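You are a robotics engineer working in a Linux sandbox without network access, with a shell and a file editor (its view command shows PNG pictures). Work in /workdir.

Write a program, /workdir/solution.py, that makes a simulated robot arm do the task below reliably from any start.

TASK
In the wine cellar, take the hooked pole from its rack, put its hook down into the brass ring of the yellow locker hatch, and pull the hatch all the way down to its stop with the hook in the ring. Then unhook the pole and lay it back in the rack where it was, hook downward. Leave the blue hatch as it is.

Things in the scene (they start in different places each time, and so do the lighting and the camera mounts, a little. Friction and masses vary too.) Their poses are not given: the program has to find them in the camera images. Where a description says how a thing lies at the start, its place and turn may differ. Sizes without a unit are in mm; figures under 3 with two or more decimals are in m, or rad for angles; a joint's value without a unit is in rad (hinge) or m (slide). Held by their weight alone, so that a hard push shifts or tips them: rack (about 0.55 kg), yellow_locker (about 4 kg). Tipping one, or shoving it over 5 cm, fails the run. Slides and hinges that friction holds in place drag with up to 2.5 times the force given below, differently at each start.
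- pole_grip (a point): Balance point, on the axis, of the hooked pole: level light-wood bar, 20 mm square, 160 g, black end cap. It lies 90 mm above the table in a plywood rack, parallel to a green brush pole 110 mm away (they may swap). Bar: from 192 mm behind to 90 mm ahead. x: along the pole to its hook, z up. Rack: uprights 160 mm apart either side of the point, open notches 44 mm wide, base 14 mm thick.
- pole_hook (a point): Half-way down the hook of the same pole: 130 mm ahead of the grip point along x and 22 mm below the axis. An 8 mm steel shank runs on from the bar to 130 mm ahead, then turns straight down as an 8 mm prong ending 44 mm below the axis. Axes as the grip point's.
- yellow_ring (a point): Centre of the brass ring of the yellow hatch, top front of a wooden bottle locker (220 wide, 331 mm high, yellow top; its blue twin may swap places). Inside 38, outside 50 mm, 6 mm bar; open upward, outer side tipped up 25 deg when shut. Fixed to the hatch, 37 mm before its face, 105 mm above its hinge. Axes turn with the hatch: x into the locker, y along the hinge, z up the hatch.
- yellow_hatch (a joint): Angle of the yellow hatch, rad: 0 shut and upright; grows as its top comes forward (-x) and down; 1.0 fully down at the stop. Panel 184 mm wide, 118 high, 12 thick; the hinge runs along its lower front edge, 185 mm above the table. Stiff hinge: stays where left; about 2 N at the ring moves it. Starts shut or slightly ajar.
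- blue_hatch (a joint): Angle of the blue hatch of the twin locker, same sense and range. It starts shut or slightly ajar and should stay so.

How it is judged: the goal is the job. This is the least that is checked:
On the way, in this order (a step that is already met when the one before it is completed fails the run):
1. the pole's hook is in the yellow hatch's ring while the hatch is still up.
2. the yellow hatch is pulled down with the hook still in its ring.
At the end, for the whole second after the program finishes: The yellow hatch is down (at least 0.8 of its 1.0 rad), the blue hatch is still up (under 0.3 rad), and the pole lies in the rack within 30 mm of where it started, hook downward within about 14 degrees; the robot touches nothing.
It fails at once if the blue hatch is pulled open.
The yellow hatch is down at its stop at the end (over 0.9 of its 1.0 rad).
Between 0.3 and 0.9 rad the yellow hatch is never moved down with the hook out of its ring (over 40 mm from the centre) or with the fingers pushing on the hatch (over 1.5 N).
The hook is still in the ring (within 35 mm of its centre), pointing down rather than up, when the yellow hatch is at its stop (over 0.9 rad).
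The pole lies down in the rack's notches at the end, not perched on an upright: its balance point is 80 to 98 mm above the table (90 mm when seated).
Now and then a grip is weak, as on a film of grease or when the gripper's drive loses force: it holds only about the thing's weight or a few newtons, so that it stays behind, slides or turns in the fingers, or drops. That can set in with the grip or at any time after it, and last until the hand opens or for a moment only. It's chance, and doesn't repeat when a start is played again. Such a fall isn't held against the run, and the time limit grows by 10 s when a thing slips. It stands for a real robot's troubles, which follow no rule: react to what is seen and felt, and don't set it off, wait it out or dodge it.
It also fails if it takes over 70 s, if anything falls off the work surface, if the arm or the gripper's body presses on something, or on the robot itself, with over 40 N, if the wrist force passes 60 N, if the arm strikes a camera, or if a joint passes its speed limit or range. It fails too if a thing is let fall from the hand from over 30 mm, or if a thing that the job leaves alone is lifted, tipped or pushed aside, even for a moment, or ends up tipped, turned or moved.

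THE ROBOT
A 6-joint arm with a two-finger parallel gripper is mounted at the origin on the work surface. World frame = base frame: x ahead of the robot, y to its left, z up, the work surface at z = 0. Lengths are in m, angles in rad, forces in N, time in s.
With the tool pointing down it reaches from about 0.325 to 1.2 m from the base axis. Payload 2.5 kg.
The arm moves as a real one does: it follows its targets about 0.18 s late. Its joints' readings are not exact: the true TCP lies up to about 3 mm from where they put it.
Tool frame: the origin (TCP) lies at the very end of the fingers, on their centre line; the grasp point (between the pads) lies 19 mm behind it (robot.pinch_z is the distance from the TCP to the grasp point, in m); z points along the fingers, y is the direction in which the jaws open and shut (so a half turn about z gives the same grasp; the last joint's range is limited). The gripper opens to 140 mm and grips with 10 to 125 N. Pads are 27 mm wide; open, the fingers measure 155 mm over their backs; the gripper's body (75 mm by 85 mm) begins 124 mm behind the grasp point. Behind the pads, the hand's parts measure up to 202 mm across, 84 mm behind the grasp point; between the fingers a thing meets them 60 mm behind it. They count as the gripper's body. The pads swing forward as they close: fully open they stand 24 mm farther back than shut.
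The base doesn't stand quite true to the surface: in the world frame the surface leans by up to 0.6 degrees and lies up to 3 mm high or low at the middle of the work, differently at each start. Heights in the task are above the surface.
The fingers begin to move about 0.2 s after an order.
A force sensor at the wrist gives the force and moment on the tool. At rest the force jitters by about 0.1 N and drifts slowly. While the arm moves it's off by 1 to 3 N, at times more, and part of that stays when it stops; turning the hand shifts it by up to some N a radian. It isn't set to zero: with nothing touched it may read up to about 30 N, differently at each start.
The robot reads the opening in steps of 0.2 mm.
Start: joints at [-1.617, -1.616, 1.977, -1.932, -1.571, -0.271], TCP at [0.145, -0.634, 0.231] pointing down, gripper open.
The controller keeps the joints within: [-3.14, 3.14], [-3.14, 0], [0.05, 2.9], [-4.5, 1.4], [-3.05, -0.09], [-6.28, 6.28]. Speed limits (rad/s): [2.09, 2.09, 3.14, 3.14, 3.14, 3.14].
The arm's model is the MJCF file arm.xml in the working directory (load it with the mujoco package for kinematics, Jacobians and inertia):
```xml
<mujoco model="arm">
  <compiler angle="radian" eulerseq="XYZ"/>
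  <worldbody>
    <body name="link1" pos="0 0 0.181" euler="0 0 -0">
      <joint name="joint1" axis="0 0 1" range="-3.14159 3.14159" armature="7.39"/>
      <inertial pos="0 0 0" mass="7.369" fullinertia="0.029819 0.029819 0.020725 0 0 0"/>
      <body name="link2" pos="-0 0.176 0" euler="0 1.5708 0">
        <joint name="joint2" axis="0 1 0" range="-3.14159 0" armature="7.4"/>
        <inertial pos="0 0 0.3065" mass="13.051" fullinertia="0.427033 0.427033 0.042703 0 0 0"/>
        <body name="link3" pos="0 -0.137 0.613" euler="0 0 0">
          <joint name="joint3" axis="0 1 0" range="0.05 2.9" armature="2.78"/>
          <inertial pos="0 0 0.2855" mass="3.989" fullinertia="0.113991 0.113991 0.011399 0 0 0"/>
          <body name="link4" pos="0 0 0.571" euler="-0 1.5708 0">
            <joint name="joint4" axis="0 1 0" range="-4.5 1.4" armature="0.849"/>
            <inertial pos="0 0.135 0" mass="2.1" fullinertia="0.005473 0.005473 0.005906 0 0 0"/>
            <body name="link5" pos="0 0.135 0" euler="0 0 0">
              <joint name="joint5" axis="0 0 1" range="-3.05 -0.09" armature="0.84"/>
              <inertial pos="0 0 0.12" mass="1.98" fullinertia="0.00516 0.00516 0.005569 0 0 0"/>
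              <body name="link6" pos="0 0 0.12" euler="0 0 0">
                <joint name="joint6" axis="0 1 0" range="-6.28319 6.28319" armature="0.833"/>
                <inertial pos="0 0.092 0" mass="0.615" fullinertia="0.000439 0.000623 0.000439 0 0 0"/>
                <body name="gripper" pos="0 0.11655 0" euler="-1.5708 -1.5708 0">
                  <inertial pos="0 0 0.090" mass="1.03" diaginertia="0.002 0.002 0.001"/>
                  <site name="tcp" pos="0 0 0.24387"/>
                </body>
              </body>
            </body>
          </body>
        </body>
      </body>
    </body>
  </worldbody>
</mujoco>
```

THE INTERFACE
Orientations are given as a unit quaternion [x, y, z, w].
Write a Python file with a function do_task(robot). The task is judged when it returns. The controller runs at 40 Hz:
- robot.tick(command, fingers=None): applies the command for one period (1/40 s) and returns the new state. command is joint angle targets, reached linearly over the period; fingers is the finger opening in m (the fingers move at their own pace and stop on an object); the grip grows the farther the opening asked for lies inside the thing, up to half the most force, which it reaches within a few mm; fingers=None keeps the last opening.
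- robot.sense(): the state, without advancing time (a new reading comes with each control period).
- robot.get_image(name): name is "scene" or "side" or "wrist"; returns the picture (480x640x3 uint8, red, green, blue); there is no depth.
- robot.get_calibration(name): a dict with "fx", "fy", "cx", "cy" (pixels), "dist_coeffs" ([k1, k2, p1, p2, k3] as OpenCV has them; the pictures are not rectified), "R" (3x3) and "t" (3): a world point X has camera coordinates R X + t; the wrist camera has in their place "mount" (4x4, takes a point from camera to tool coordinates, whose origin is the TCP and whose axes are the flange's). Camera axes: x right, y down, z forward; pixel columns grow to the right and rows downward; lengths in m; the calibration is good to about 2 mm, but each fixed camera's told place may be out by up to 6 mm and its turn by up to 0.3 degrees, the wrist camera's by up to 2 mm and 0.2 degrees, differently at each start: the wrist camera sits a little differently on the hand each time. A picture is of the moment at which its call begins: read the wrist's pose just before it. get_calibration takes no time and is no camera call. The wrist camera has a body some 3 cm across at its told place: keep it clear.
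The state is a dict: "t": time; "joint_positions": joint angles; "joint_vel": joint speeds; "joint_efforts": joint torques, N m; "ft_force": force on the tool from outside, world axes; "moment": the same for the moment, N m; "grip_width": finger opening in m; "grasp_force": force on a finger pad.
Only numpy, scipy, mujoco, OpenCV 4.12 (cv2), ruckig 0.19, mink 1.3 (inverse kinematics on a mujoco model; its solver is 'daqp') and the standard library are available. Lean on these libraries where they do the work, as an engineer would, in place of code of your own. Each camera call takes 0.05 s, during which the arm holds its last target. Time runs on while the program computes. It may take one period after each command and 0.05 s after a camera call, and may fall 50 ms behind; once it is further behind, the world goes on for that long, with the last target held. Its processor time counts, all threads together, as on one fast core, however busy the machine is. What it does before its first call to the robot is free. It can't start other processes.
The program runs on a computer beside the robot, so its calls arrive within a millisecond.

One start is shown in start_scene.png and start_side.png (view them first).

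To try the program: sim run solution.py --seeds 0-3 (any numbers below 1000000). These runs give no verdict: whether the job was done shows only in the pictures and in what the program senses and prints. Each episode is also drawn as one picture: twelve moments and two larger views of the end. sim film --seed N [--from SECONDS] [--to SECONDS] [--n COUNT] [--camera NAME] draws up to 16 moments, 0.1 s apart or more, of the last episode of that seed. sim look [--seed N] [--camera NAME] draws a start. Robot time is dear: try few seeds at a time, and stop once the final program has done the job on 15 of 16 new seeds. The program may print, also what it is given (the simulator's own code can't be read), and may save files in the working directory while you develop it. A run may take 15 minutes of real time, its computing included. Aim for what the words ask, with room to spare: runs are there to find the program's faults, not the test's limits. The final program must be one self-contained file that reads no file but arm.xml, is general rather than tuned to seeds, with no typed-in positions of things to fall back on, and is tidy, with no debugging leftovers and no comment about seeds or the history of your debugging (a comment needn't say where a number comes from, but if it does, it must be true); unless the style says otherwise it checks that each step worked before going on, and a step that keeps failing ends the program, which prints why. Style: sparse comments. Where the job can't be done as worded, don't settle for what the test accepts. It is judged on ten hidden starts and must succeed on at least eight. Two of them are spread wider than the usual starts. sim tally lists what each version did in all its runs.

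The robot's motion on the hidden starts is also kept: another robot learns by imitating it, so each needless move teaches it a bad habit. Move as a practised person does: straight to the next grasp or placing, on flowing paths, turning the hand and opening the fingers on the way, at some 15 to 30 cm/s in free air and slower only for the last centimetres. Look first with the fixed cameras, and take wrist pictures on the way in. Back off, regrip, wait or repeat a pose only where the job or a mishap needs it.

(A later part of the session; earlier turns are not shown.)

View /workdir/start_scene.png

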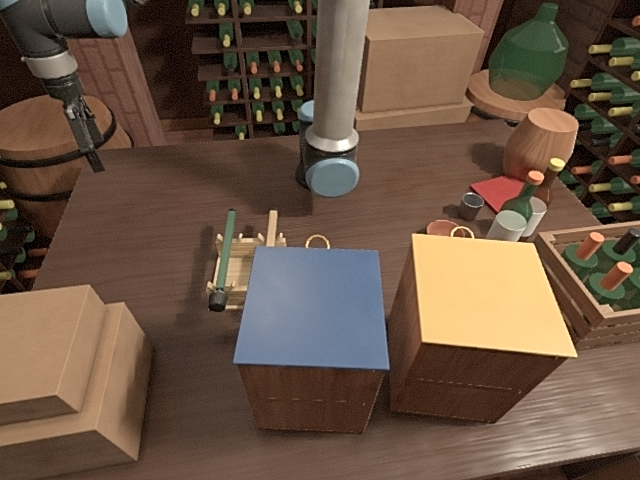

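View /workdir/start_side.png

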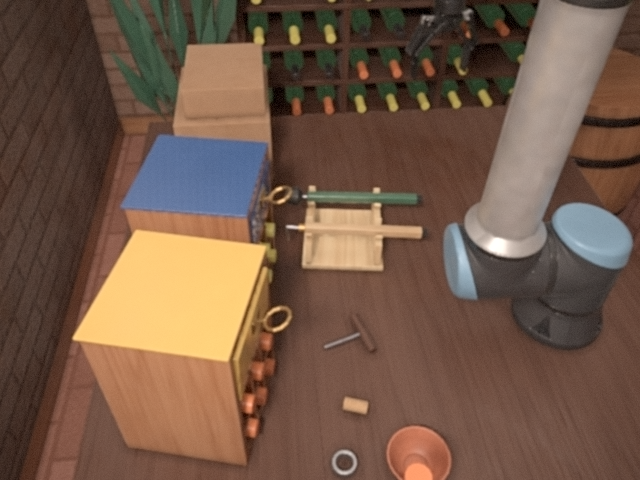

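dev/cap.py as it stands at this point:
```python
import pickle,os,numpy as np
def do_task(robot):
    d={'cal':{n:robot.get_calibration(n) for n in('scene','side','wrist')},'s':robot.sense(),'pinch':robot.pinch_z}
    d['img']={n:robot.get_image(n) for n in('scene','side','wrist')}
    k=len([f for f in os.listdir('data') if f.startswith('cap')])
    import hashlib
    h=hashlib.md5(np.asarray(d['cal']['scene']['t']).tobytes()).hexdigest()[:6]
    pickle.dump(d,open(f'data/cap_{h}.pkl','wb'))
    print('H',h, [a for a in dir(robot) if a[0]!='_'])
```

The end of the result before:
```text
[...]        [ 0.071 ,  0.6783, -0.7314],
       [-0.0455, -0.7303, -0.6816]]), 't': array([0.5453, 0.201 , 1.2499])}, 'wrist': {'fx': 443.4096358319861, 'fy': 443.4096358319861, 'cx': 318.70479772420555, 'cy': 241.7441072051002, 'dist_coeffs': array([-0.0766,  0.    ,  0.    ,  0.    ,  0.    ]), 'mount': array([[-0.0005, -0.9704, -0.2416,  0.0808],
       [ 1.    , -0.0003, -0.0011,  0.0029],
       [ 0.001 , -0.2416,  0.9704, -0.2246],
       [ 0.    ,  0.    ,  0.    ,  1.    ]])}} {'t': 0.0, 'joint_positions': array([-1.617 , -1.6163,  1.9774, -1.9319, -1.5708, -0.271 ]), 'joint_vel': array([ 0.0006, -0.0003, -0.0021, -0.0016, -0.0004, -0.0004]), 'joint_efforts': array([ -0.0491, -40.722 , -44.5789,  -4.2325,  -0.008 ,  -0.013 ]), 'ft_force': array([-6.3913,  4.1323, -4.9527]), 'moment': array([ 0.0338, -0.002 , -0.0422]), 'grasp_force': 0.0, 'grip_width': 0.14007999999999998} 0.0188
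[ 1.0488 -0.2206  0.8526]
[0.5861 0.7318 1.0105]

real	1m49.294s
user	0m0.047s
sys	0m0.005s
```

```bash
cd /workdir; free -m; cat /sys/fs/cgroup/memory.max 2>/dev/null; time sim run dev/cap.py --seeds 0; time sim run dev/cap.py --seeds 1-2; sim tally; ls pics
```

```text
               total        used        free      shared  buff/cache   available
Mem:            8019         624        7446          13         178        7395
Swap:              0           0           0
seed 0: ran (1.45 s)
  peaks (forces smoothed over 0.04 s; joint_speed as a share of its limit): {'wrist_N': 0.04, 'joint_speed': 0.0}
  printed:
    H 42e124 ['MotionError', 'get_calibration', 'get_image', 'pinch_z', 'sense', 'tick']
1 run
seed 1: ran (1.45 s)
  peaks (forces smoothed over 0.04 s; joint_speed as a share of its limit): {'wrist_N': 0.03, 'joint_speed': 0.0}
  printed:
    H 25225f ['MotionError', 'get_calibration', 'get_image', 'pinch_z', 'sense', 'tick']
seed 2: ran (1.45 s)
  peaks (forces smoothed over 0.04 s; joint_speed as a share of its limit): {'wrist_N': 0.03, 'joint_speed': 0.0}
  printed:
    H 394a3b ['MotionError', 'get_calibration', 'get_image', 'pinch_z', 'sense', 'tick']
2 run
version 1, dev/cap.py: 7 runs, on seeds 0-3,7,10-11; peak wrist force 0 N, highest fall 0 mm, largest shift of a thing to be left alone 0 mm
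The program as it stands hasn't run.
look_1.png
look_10.png
look_11.png
look_12.png
look_13.png
look_2.png
look_3.png
look_4.png
look_5.png
look_6.png
look_7.png
look_8.png
look_9.png

real	0m33.059s
user	0m0.039s
sys	0m0.024s

real	1m20.459s
user	0m0.042s
sys	0m0.004s
```

```bash
cd /workdir; cat > dev/ortho.py <<'E'
import pickle,glob,numpy as np,cv2
names={'42e124':0,'25225f':1,'394a3b':2,'be6b25':3,'42e3a7':7,'21054c':10,'d404d8':11}
def proj(c,P):
    Q=P@np.array(c['R']).T+c['t'];u=Q[...,:2]/Q[...,2:];r2=(u**2).sum(-1,keepdims=True)
    return u*(1+c['dist_coeffs'][0]*r2)*c['fx']+[c['cx'],c['cy']]
def ortho(d,n,z,x0,x1,y0,y1,s=.001):
    X,Y=np.meshgrid(np.arange(x0,x1,s),np.arange(y1,y0,-s));p=proj(d['cal'][n],np.dstack([X,Y,0*X+z])).astype('f4')
    return cv2.remap(d['img'][n],p,None,cv2.INTER_CUBIC)[...,::-1]
if __name__=='__main__':
  rows=[];r2=[]
  for h in ['42e124','25225f','394a3b','21054c']:
    d=pickle.load(open(f'data/cap_{h}.pkl','rb'))
    rows.append(np.vstack([ortho(d,n,.331,.5,1.0,-.3,.45) for n in('scene','side')]))
    r2.append(np.vstack([ortho(d,n,.1,.2,.7,-.55,-.05) for n in('scene','side')]))
  cv2.imwrite('/tmp/a.png',np.hstack(rows));cv2.imwrite('/tmp/b.png',np.hstack(r2))
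E
python dev/ortho.py
```

View /tmp/a.png

View /tmp/b.png

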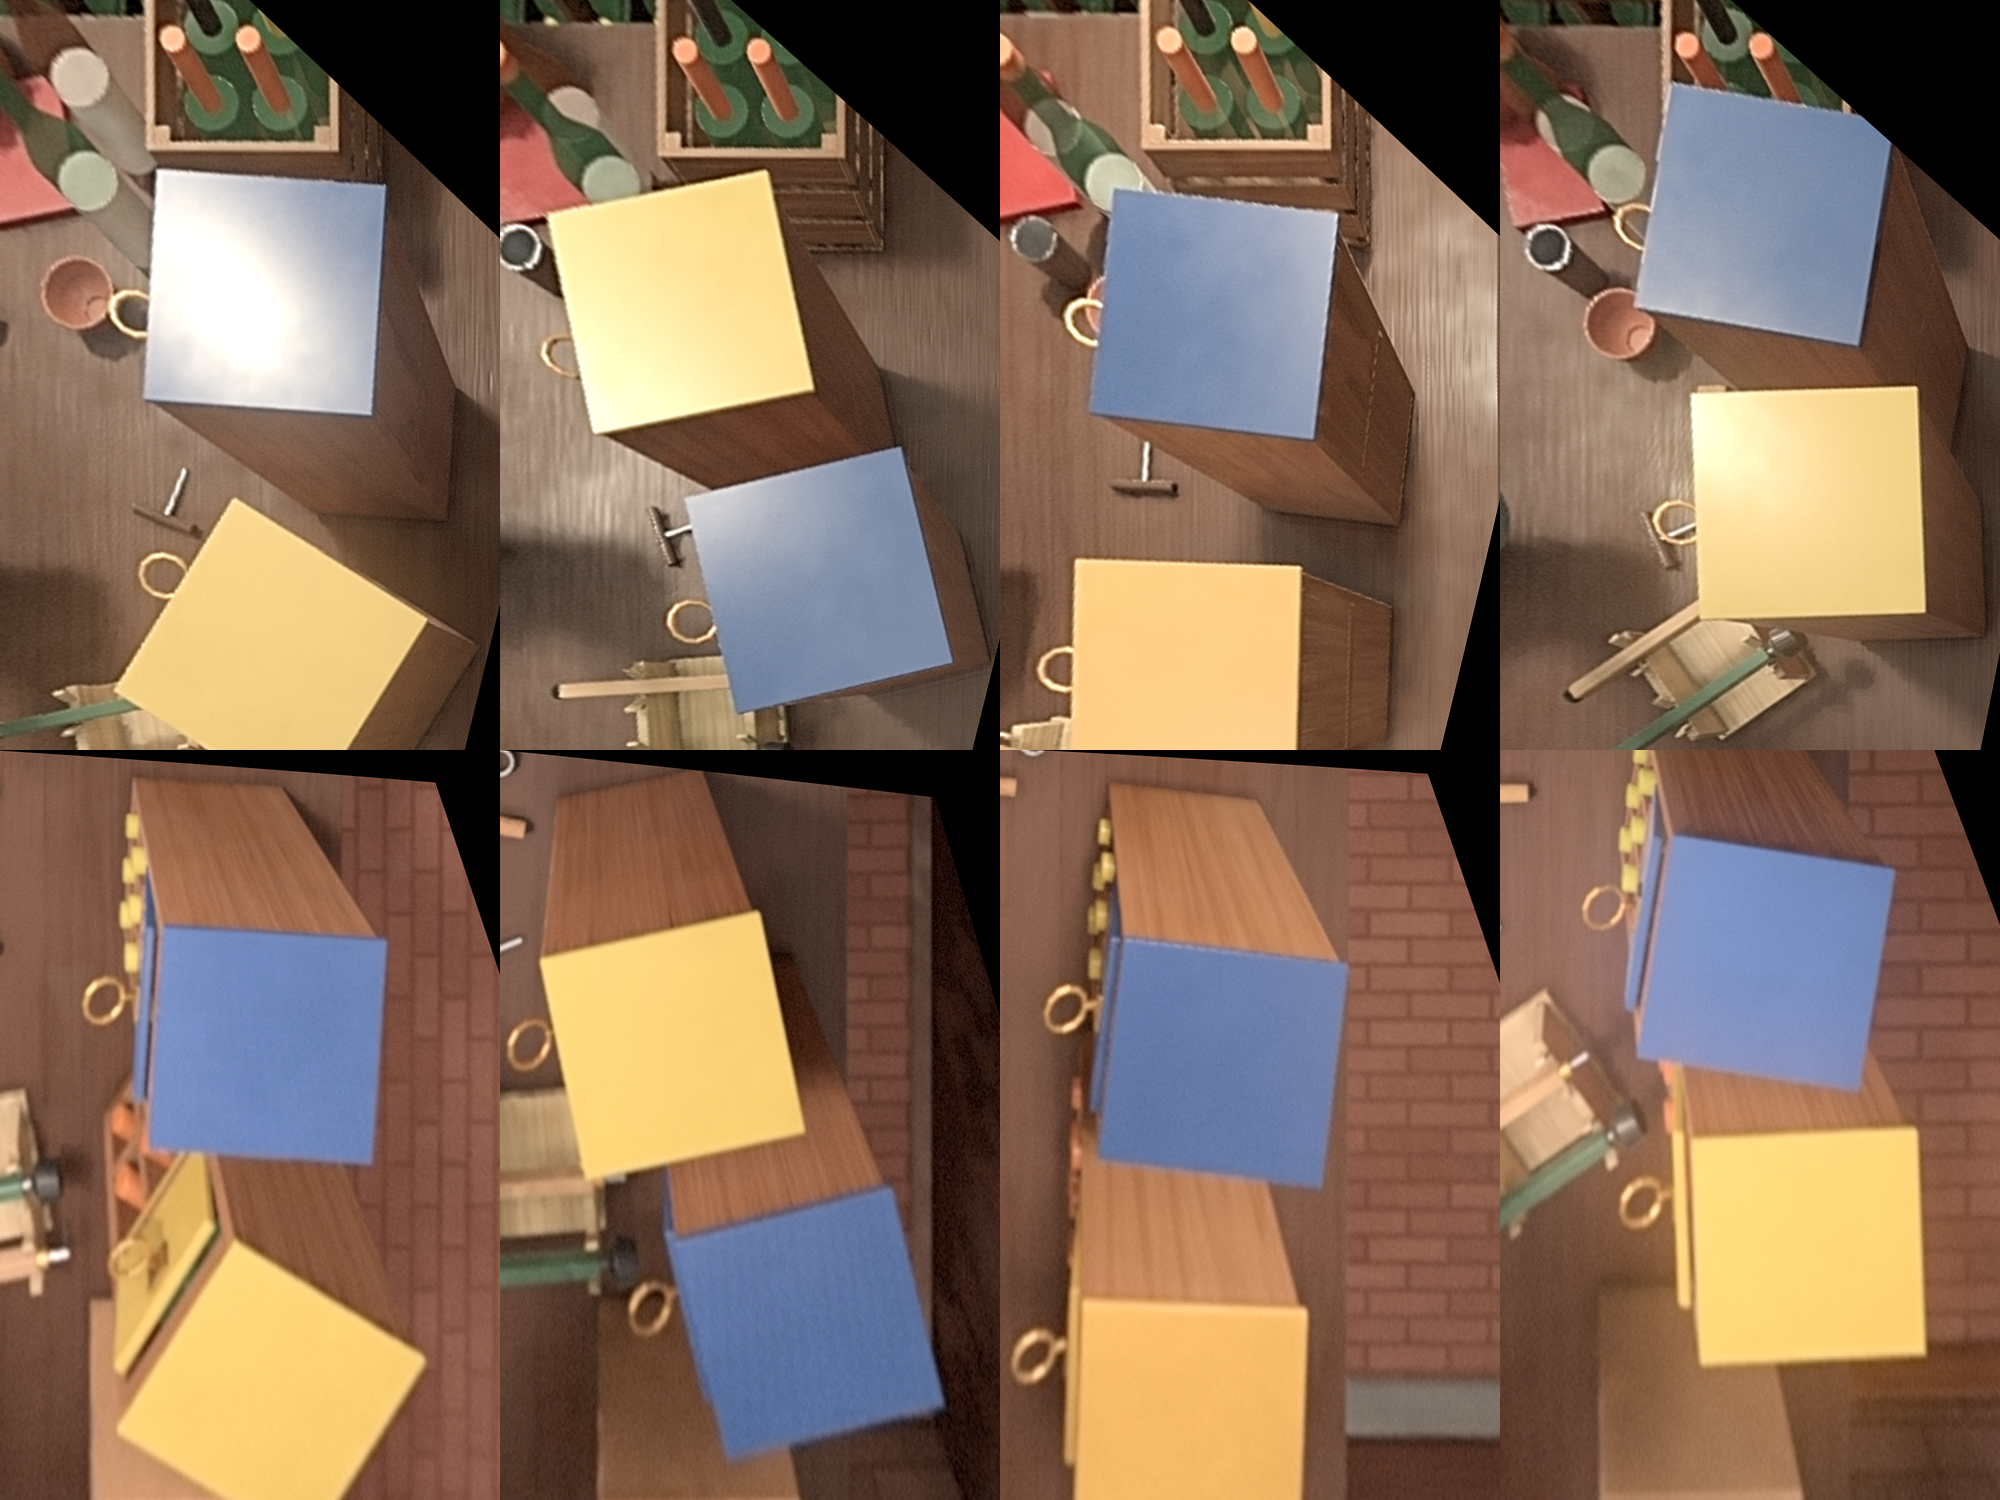

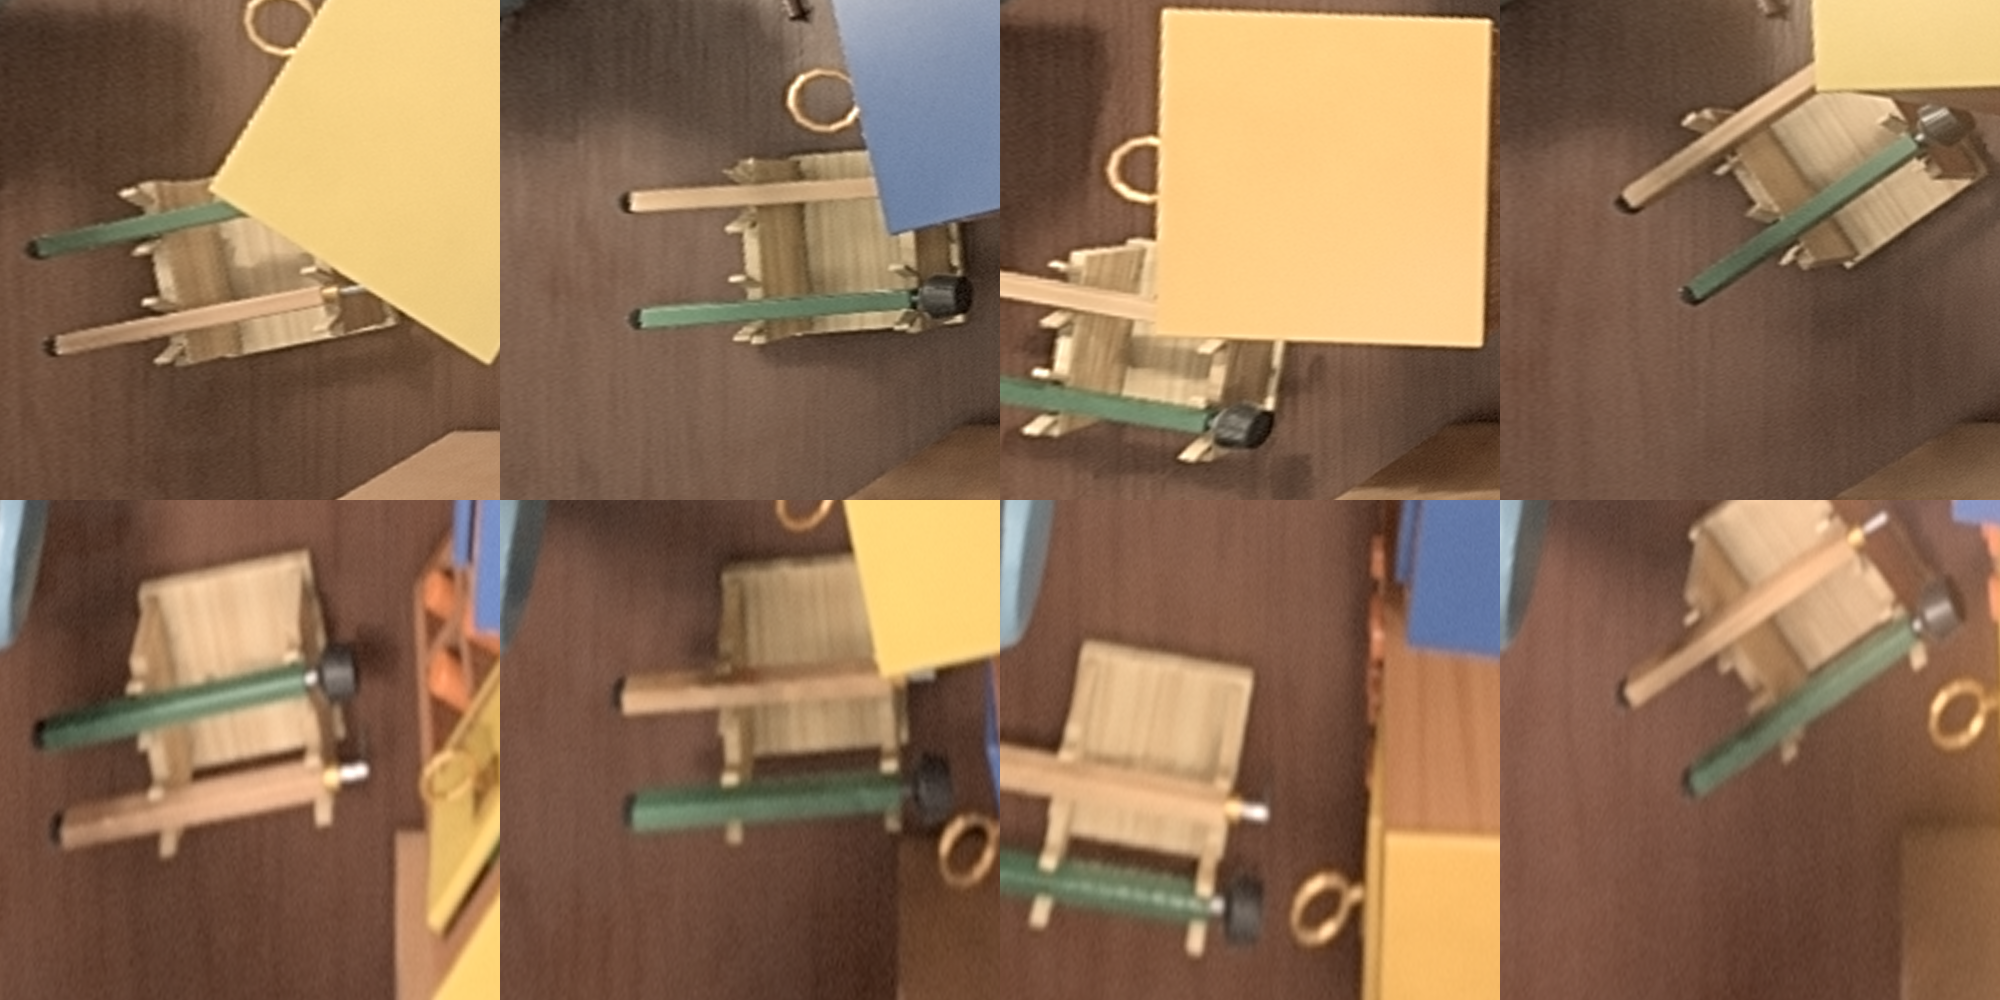

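```bash
cd /workdir; cat > dev/p1.py <<'E'
"""Pull the yellow locker hatch down with the hooked pole, then lay the pole back in its rack."""
import cv2
import mink
import mujoco
import numpy as np
from scipy.spatial.transform import Rotation

cv2.setNumThreads(1)

DT = 1 / 40
UP = np.array([0.0, 0.0, 1.0])

# Pole frame: origin at the balance point, x toward the hook, z up.
BAR_BACK, BAR_FRONT, BAR_HALF = -0.192, 0.090, 0.010
HOOK_X, PRONG_LENGTH, PRONG_RADIUS = 0.130, 0.044, 0.004
RACK_HEIGHT, BRUSH_OFFSET = 0.090, 0.110

# Locker frame: origin on the table under the middle of its top, x into the locker.
TOP_HALF, TOP_HEIGHT = 0.113, 0.331
HINGE = np.array([-0.122, 0.0, 0.185])
RING_CENTRE = np.array([-0.037, 0.0, 0.105])
RING_RADIUS, RING_BAR_RADIUS, RING_TILT = 0.022, 0.003, np.radians(25)
HATCH_STOP = 1.0


class Failure(Exception):
    pass


def frame(pose):
    """4x4 matrix of (x, y, z, yaw, pitch, roll); positive pitch lowers the x axis."""
    T = np.eye(4)
    T[:3, :3] = Rotation.from_euler("ZYX", pose[3:6]).as_matrix()
    T[:3, 3] = pose[:3]
    return T


def pose_of(T):
    return np.r_[T[:3, 3], Rotation.from_matrix(T[:3, :3]).as_euler("ZYX")]


def apply(T, points):
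    return np.asarray(points) @ T[:3, :3].T + T[:3, 3]


def wrap(angle):
    return (angle + np.pi) % (2 * np.pi) - np.pi


def locker_frame(locker):
    return frame([locker[0], locker[1], locker[2], locker[3], 0, 0])


def ring_frame(locker, angle):
    hatch = frame([*HINGE, 0, -angle, 0])
    return locker_frame(locker) @ hatch @ frame([*RING_CENTRE, 0, RING_TILT, 0])


# ---------------------------------------------------------------- vision

class View:
    """An undistorted picture and the pose it was taken from."""

    maps = {}

    def __init__(self, name, picture, calibration, tool=None):
        c = calibration
        self.K = np.array([[c["fx"], 0, c["cx"]], [0, c["fy"], c["cy"]], [0, 0, 1]])
        if name not in self.maps:
            self.maps[name] = cv2.initUndistortRectifyMap(
                self.K, np.asarray(c["dist_coeffs"]), None, self.K, picture.shape[1::-1], cv2.CV_16SC2)
        self.image = cv2.remap(picture, *self.maps[name], cv2.INTER_LINEAR,
                               borderMode=cv2.BORDER_REPLICATE).astype(np.float32)
        self.tool = tool
        if tool is None:
            extrinsic = np.c_[c["R"], c["t"]]
        else:
            extrinsic = np.linalg.inv(tool @ np.asarray(c["mount"]))[:3]
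        self.P = self.K @ extrinsic
        self.position = -extrinsic[:, :3].T @ extrinsic[:, 3]

    def project(self, points):
        h = points @ self.P[:, :3].T + self.P[:, 3]
        return h[..., :2] / np.maximum(h[..., 2:], 1e-3)

    def contains(self, pixels):
        return np.all((pixels > 3) & (pixels < np.array(self.image.shape[1::-1]) - 4), axis=-1)

    def sample(self, pixels):
        return cv2.remap(self.image, pixels.astype(np.float32), None, cv2.INTER_LINEAR,
                         borderMode=cv2.BORDER_REPLICATE)

    def plan(self, centre, height, size, cell):
        """The picture as a square map of the level plane at this height; columns run along x."""
        corner = np.asarray(centre) - cell * (size - 1) / 2
        to_world = np.array([[cell, 0, corner[0]], [0, cell, corner[1]], [0, 0, height], [0, 0, 1]])
        return cv2.warpPerspective(self.image, self.P @ to_world, (size, size),
                                   flags=cv2.INTER_LINEAR | cv2.WARP_INVERSE_MAP)


def search_plans(plans, centre, cell, yaws, score):
    """Best (score, x, y, yaw) of a detector that works on maps turned so that the thing lies along x."""
    size = plans[0].shape[0]
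    middle = (size - 1) / 2
    best = (-np.inf,)
    for yaw in yaws:
        M = cv2.getRotationMatrix2D((middle, middle), np.degrees(yaw), 1)
        scores = score([cv2.warpAffine(p, M, (size, size)) for p in plans])
        _, value, _, where = cv2.minMaxLoc(scores)
        if value > best[0]:
            cell_xy = cv2.invertAffineTransform(M) @ [*where, 1]
            best = (value, *(centre + cell * (cell_xy - middle)), yaw)
    return best


def shifted(image, dx, dy):
    return np.roll(image, (-round(dy), -round(dx)), (0, 1))


def fit_edges(views, model, start, sigma, reaches, response):
    """Move a model's parameters until its lines lie on the pictures' edges.

    model(x, view) gives points on the lines and the same points moved a little inward.
    Returns the parameters and, for each point, whether an edge lies on it.
    """
    x, sigma = np.array(start, float), np.asarray(sigma, float)
    free = np.flatnonzero(sigma)
    for reach in reaches:
        steps = np.arange(-reach - 2, reach + 2.1, 1.0)
        rows, offsets, seen = [], [], []
        for view in views:
            points, inner = model(x, view)
            pixels = view.project(points)
            along = view.project(inner) - pixels
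            normal = along[:, ::-1] * [1, -1]
            normal /= np.linalg.norm(normal, axis=1, keepdims=True) + 1e-9
            strength = response(view.sample(pixels[:, None] + steps[:, None] * normal[:, None]))
            k = 2 + np.argmax(strength[:, 2:-2] * (1 - 0.3 * (steps[2:-2] / reach) ** 2), axis=1)
            a, b, c = (strength[np.arange(len(k)), k + d] for d in (-1, 0, 1))
            offsets.append(steps[k] + np.clip(0.5 * (c - a) / np.maximum(2 * b - a - c, 1e-6), -0.5, 0.5))
            seen.append(np.clip(b, 0, 1) * view.contains(pixels))
            moved = [view.project(model(x + 1e-2 * sigma * (np.arange(len(x)) == i), view)[0]) for i in free]
            rows.append(np.stack([((m - pixels) * normal).sum(1) / 1e-2 for m in moved], axis=1))
        J, offsets, seen = np.vstack(rows), np.concatenate(offsets), np.concatenate(seen)
        drift, step = (x - start)[free] / sigma[free], np.zeros(len(free))
        for scale in np.geomspace(reach, max(0.5, reach / 8), 6):
            weight = seen / (1 + ((offsets - J @ step) / scale) ** 2) ** 2
            step = np.linalg.solve(J.T * weight @ J + np.eye(len(free)), J.T * weight @ offsets - drift)
        x[free] += step * sigma[free]
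    return x, (np.abs(offsets - J @ step) < 1.2) & (seen > 0.5)


def colour_edge(profiles):
    return np.linalg.norm(np.gradient(profiles, axis=1), axis=2) / 12


def top_outline(locker, view):
    s = np.linspace(-0.9, 0.9, 16)
    side = np.c_[np.ones_like(s), s]
    xy = TOP_HALF * np.vstack([side, -side, side[:, ::-1] * [-1, 1], side[:, ::-1] * [1, -1]])
    tangent = np.repeat([[0, 1, 0], [0, -1, 0], [-1, 0, 0], [1, 0, 0]], len(s), axis=0)
    points = np.c_[xy, np.full(len(xy), TOP_HEIGHT)]
    T = locker_frame(locker)
    return apply(T, points), apply(T, points + 1e-3 * tangent)


def ring_evidence(view, ring, shifts):
    """How well a bright hoop fits the ring's pose, for each of the given shifts of it."""
    a = np.linspace(0, 2 * np.pi, 32, endpoint=False)
    circle = apply(ring, RING_RADIUS * np.c_[np.cos(a), np.sin(a), 0 * a])
    pixels = view.project(circle)
    along = np.roll(pixels, -1, 0) - np.roll(pixels, 1, 0)
    normal = along[:, ::-1] * [1, -1] / np.linalg.norm(along, axis=1, keepdims=True)
    normal *= 1.0 + 1.3 * RING_BAR_RADIUS * view.K[0, 0] / np.linalg.norm(ring[:3, 3] - view.position)
    centres = view.project(circle + shifts[:, None])
    on, out, inside = (view.sample(centres + k * normal) @ np.float32([0.6, 0.7, -0.3]) for k in (0, 1, -1))
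    return np.clip(on - np.maximum(out, inside), -10, 40).mean(axis=1) / 40


def grid(half, step):
    s = np.arange(-half, half + 1e-9, step)
    x, y = np.meshgrid(s, s)
    return np.c_[x.ravel(), y.ravel(), np.zeros(x.size)]


def find_locker(views):
    """The yellow locker's (x, y, z, yaw) and its hatch's angle, from the fixed cameras."""
    centre, cell, size = np.array([0.7, 0.0]), 0.008, 170
    plans = [v.plan(centre, TOP_HEIGHT, size, cell) for v in views]
    yellow = sum(np.clip(p[..., 1] - p[..., 2] - 30, 0, 50) for p in plans) / (50 * len(views))
    side = round(2 * TOP_HALF / cell) | 1

    def square(maps):
        return cv2.blur(maps[0], (side - 2, side - 2)) * 2 - cv2.blur(maps[0], (side + 6, side + 6))

    value, x, y, yaw = search_plans([yellow], centre, cell, np.radians(np.arange(-45, 45, 4)), square)
    if value < 0.3:
        raise Failure("the yellow locker is not to be seen")
    tops, support = [], []
    for view in views:
        top, fits = fit_edges([view], top_outline, [x, y, 0, yaw], [0.01, 0.01, 0, 0.05], (9, 4, 2), colour_edge)
        tops.append(top)
        support.append(fits.mean() ** 2 + 1e-3)

    # The top is square: its front is the side that has the ring.
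    best = (-np.inf,)
    for turn in (-np.pi / 2, 0, np.pi / 2):
        if np.cos(yaw + turn - np.arctan2(y, x) / 2) < 0.3:
            continue
        for angle in np.arange(0, 0.3, 0.015):
            value = sum(ring_evidence(v, ring_frame(top + [0, 0, 0, turn], angle), grid(0.0015, 0.0015)).max()
                        for v, top in zip(views, tops))
            best = max(best, (value, turn, angle))
    print('locker',np.round(tops,4),np.round(support,2),best)
    return np.average(tops, axis=0, weights=support) + [0, 0, 0, best[1]], best[2], tops


def find_pole(views, height, centre, span, yaws, racked):
    """Rough pose of the pole lying level: a light stripe with a dark cap, in the rack beside a green one."""
    cell = 0.005
    plans = [v.plan(centre, height + BAR_HALF / 2, round(span / cell), cell) for v in views]
    light = [np.log(np.minimum(p[..., 0], 1.3 * p[..., 1]) + 20) - 2 * np.clip(p[..., 1] / (p[..., 0] + 1) - 0.95, 0, 1)
             for p in plans]
    green = sum(np.clip((p[..., 1] - p[..., 0]) / (p[..., 1] + 20), 0, 0.15) for p in plans) / 0.15

    def stripe(maps):
        total = 0
        for m in maps[:len(views)]:
            piece = cv2.blur(m, (7, 3))
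            ridge = np.clip(piece - np.maximum(shifted(piece, 0, 5), shifted(piece, 0, -5)), -0.1, 0.4)
            spot = cv2.blur(m, (3, 3))
            end = np.clip(shifted(spot, 2, 0) - shifted(spot, -2, 0), -0.1, 0.6)
            tail = np.minimum(shifted(cv2.blur(ridge, (13, 1)), 10, 0), end)
            total = total + cv2.dilate(tail + shifted(cv2.blur(ridge, (49, 1)), 28, 0), np.ones((2, 2)))
        if racked:
            brush = shifted(cv2.blur(maps[-1], (41, 3)), 24, 0)
            across = BRUSH_OFFSET / cell
            total = total + 0.5 * np.maximum(shifted(brush, 0, across), shifted(brush, 0, -across))
        return total / len(views)

    value, x, y, yaw = search_plans(light + [green] * racked, centre, cell, yaws, stripe)
    return np.array([x - BAR_BACK * np.cos(yaw), y - BAR_BACK * np.sin(yaw), height, yaw, 0, 0]), value
E
cat > dev/t1.py <<'E'
import sys,pickle,glob,time;sys.path.insert(0,'dev')
from p1 import *
from ortho import names
np.set_printoptions(precision=4,suppress=True)
rows=[]
for h,s in names.items():
    d=pickle.load(open(f'data/cap_{h}.pkl','rb'))
    V=[View(n,d['img'][n],d['cal'][n]) for n in('scene','side')]
    t=time.process_time();L,a,tops=find_locker(V);t1=time.process_time()
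    p,v=find_pole(V,.09,np.array([.45,-.15]),1.0,np.radians(np.arange(-70,70,4)),True)
    print(s,L,a,p,v,t1-t,time.process_time()-t1)
    r=[]
    for w,top in zip(V,tops):
        im=cv2.resize(w.image.astype('u1'),None,fx=4,fy=4,interpolation=cv2.INTER_CUBIC)
        A=np.linspace(0,6.28,20)
        ring=apply(ring_frame(top,a),RING_RADIUS*np.c_[np.cos(A),np.sin(A),0*A])
        for q in w.project(np.vstack([top_outline(top,w)[0],ring,apply(frame(p),[[x,0,.005] for x in np.linspace(-.192,.09,12)])])): cv2.circle(im,tuple(int(k) for k in q*4+1.5),2,(255,0,0),-1)
        for c,sz in((ring.mean(0),300),(p[:3],700)):
            r.append(cv2.resize(cv2.getRectSubPix(im,(sz,sz),tuple(w.project(c)*4)),(280,280),interpolation=cv2.INTER_AREA))
    rows.append(np.vstack(r))
cv2.imwrite('/tmp/a.png',np.hstack(rows)[...,::-1])
E
python dev/t1.py
```

View /tmp/a.png

```text
locker [[ 0.7723 -0.2045  0.     -0.558 ]
 [ 0.7707 -0.1945  0.     -0.5558]] [0.43 1.  ] (np.float32(0.81534135), 0, np.float64(0.06))
0 [ 0.7712 -0.1975  0.     -0.5564] 0.06 [ 0.4427 -0.3502  0.09    0.2443  0.      0.    ] 0.860377848148346 0.03994580400000003 0.06729466699999986
locker [[0.6798 0.1485 0.     0.2063]
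 [0.672  0.1549 0.     0.2069]] [1.   0.97] (np.float32(-0.047263272), 0, np.float64(0.285))
1 [0.676  0.1516 0.     0.2066] 0.285 [ 0.5129 -0.2454  0.09    0.0349  0.      0.    ] 1.0123318433761597 0.03408261499999998 0.06481456800000007
locker [[ 0.6849 -0.2246  0.     -0.0285]
 [ 0.6911 -0.2169  0.     -0.0394]] [0.97 1.  ] (np.float32(1.4900455), 0, np.float64(0.015))
2 [ 0.688  -0.2207  0.     -0.034 ] 0.015 [ 0.3428 -0.352   0.09   -0.1745  0.      0.    ] 0.9055423736572266 0.026366188999999984 0.0689173569999999
locker [[0.6763 0.2956 0.     0.0971]
 [0.6767 0.3017 0.     0.085 ]] [0.88 0.61] (np.float32(0.13476536), 0, np.float64(0.0))
3 [0.6765 0.2981 0.     0.0921] 0.0 [ 0.4592 -0.4352  0.09    0.1745  0.      0.    ] 1.0771101713180542 0.0277191779999999 0.07846514200000021
locker [[0.7844 0.2383 0.     0.2195]
 [0.7926 0.2346 0.     0.2215]] [0.25 0.91] (np.float32(1.4769745), 0, np.float64(0.0))
7 [0.7908 0.2354 0.     0.2211] 0.0 [ 0.5267 -0.3768  0.09    0.4538  0.      0.    ] 0.8987212181091309 0.03554493499999989 0.06621624199999987
locker [[ 0.808  -0.0526  0.      0.0353]
 [ 0.8076 -0.0461  0.      0.0446]] [1.   0.97] (np.float32(1.4974525), 0, np.float64(0.06))
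10 [ 0.8078 -0.0494  0.      0.0399] 0.06 [ 0.4814 -0.1439  0.09    0.5934  0.      0.    ] 0.8198419809341431 0.030855489999999985 0.0680169020000001
locker [[ 0.655  -0.1778  0.      0.1199]
 [ 0.6614 -0.174   0.      0.1226]] [1.   0.34] (np.float32(1.3478193), 0, np.float64(0.015))
11 [ 0.6567 -0.1768  0.      0.1206] 0.015 [ 0.7093 -0.5687  0.09    0.0349  0.      0.    ] 0.5479950904846191 0.029121244000000157 0.08028143900000018
```

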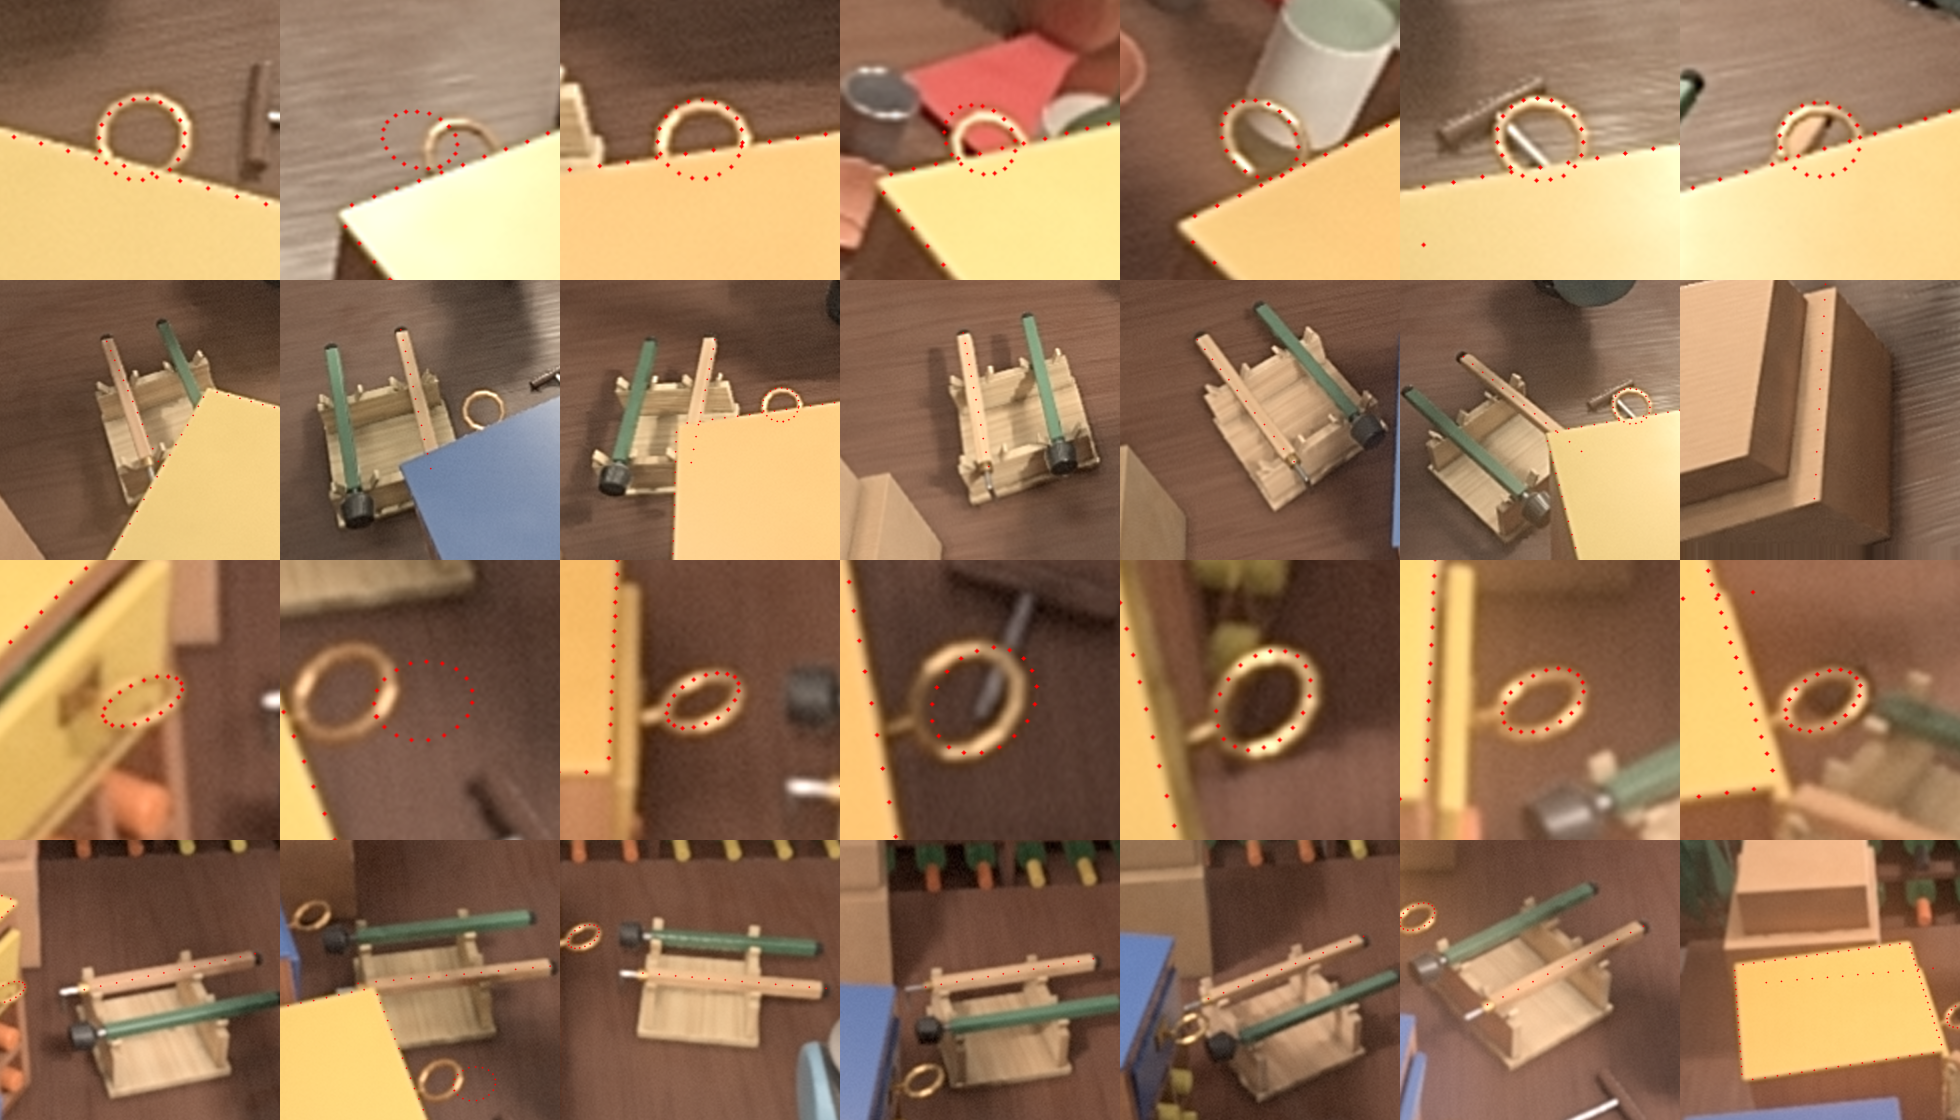

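```bash
cd /workdir; sed -i 's/HINGE = np.array(\[-0.122/HINGE = np.array([-0.110/; s/\[0.01, 0.01, 0, 0.05\]/[0.01, 0.01, 0.004, 0.05]/' dev/p1.py; python dev/t1.py; python -c "
import pickle,numpy as np,cv2
d=pickle.load(open('data/cap_d404d8.pkl','rb'))
cv2.imwrite('/tmp/b.png',cv2.resize(np.hstack([d['img']['scene'],d['img']['side']])[...,::-1],None,fx=1.5,fy=1.5))"
```

View /tmp/b.png

```text
locker [[ 0.7738 -0.205   0.0055 -0.5589]
 [ 0.7704 -0.193   0.0012 -0.5568]] [1. 1.] (np.float32(0.6347488), 0, np.float64(0.255))
0 [ 0.7721 -0.199   0.0033 -0.5579] 0.255 [ 0.4427 -0.3502  0.09    0.2443  0.      0.    ] 0.860377848148346 0.057568982000000046 0.06275571299999982
locker [[ 0.6791  0.1491 -0.001   0.206 ]
 [ 0.672   0.1552  0.0003  0.2074]] [1.   0.97] (np.float32(0.77534133), 0, np.float64(0.015))
1 [ 0.6756  0.1521 -0.0003  0.2067] 0.015 [ 0.5129 -0.2454  0.09    0.0349  0.      0.    ] 1.0123318433761597 0.026141615000000007 0.06302465199999996
locker [[ 0.6845 -0.2246 -0.0006 -0.0292]
 [ 0.6911 -0.2171 -0.0001 -0.0393]] [0.97 1.  ] (np.float32(1.3425311), 0, np.float64(0.105))
2 [ 0.6879 -0.2207 -0.0004 -0.0343] 0.105 [ 0.3428 -0.352   0.09   -0.1745  0.      0.    ] 0.9055423736572266 0.024898668000000068 0.06241813100000004
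locker [[ 0.6755  0.2969 -0.0014  0.0953]
 [ 0.6758  0.3042  0.0053  0.0868]] [0.88 1.  ] (np.float32(1.417138), 0, np.float64(0.045))
3 [0.6757 0.3008 0.0022 0.0908] 0.045 [ 0.4592 -0.4352  0.09    0.1745  0.      0.    ] 1.0771101713180542 0.025747919999999924 0.06478345799999996
locker [[0.7876 0.2347 0.0052 0.2178]
 [0.7905 0.2372 0.0048 0.2197]] [0.41 1.  ] (np.float32(1.3018261), 0, np.float64(0.075))
7 [0.7897 0.2365 0.0049 0.2191] 0.075 [ 0.5267 -0.3768  0.09    0.4538  0.      0.    ] 0.8987212181091309 0.025876250999999906 0.061708212000000096
locker [[ 0.8086 -0.0531  0.0014  0.0352]
 [ 0.8067 -0.0427  0.0031  0.041 ]] [1. 1.] (np.float32(1.291343), 0, np.float64(0.16499999999999998))
10 [ 0.8076 -0.0479  0.0022  0.0381] 0.16499999999999998 [ 0.4814 -0.1439  0.09    0.5934  0.      0.    ] 0.8198419809341431 0.027636828999999752 0.06012290899999995
locker [[ 0.6539 -0.1777 -0.0018  0.1199]
 [ 0.6599 -0.1683  0.0058  0.1244]] [1.   0.66] (np.float32(1.0964428), 0, np.float64(0.105))
11 [ 0.6563 -0.1739  0.0012  0.1216] 0.105 [ 0.7093 -0.5687  0.09    0.0349  0.      0.    ] 0.5479950904846191 0.02724404199999997 0.07632662499999965
```

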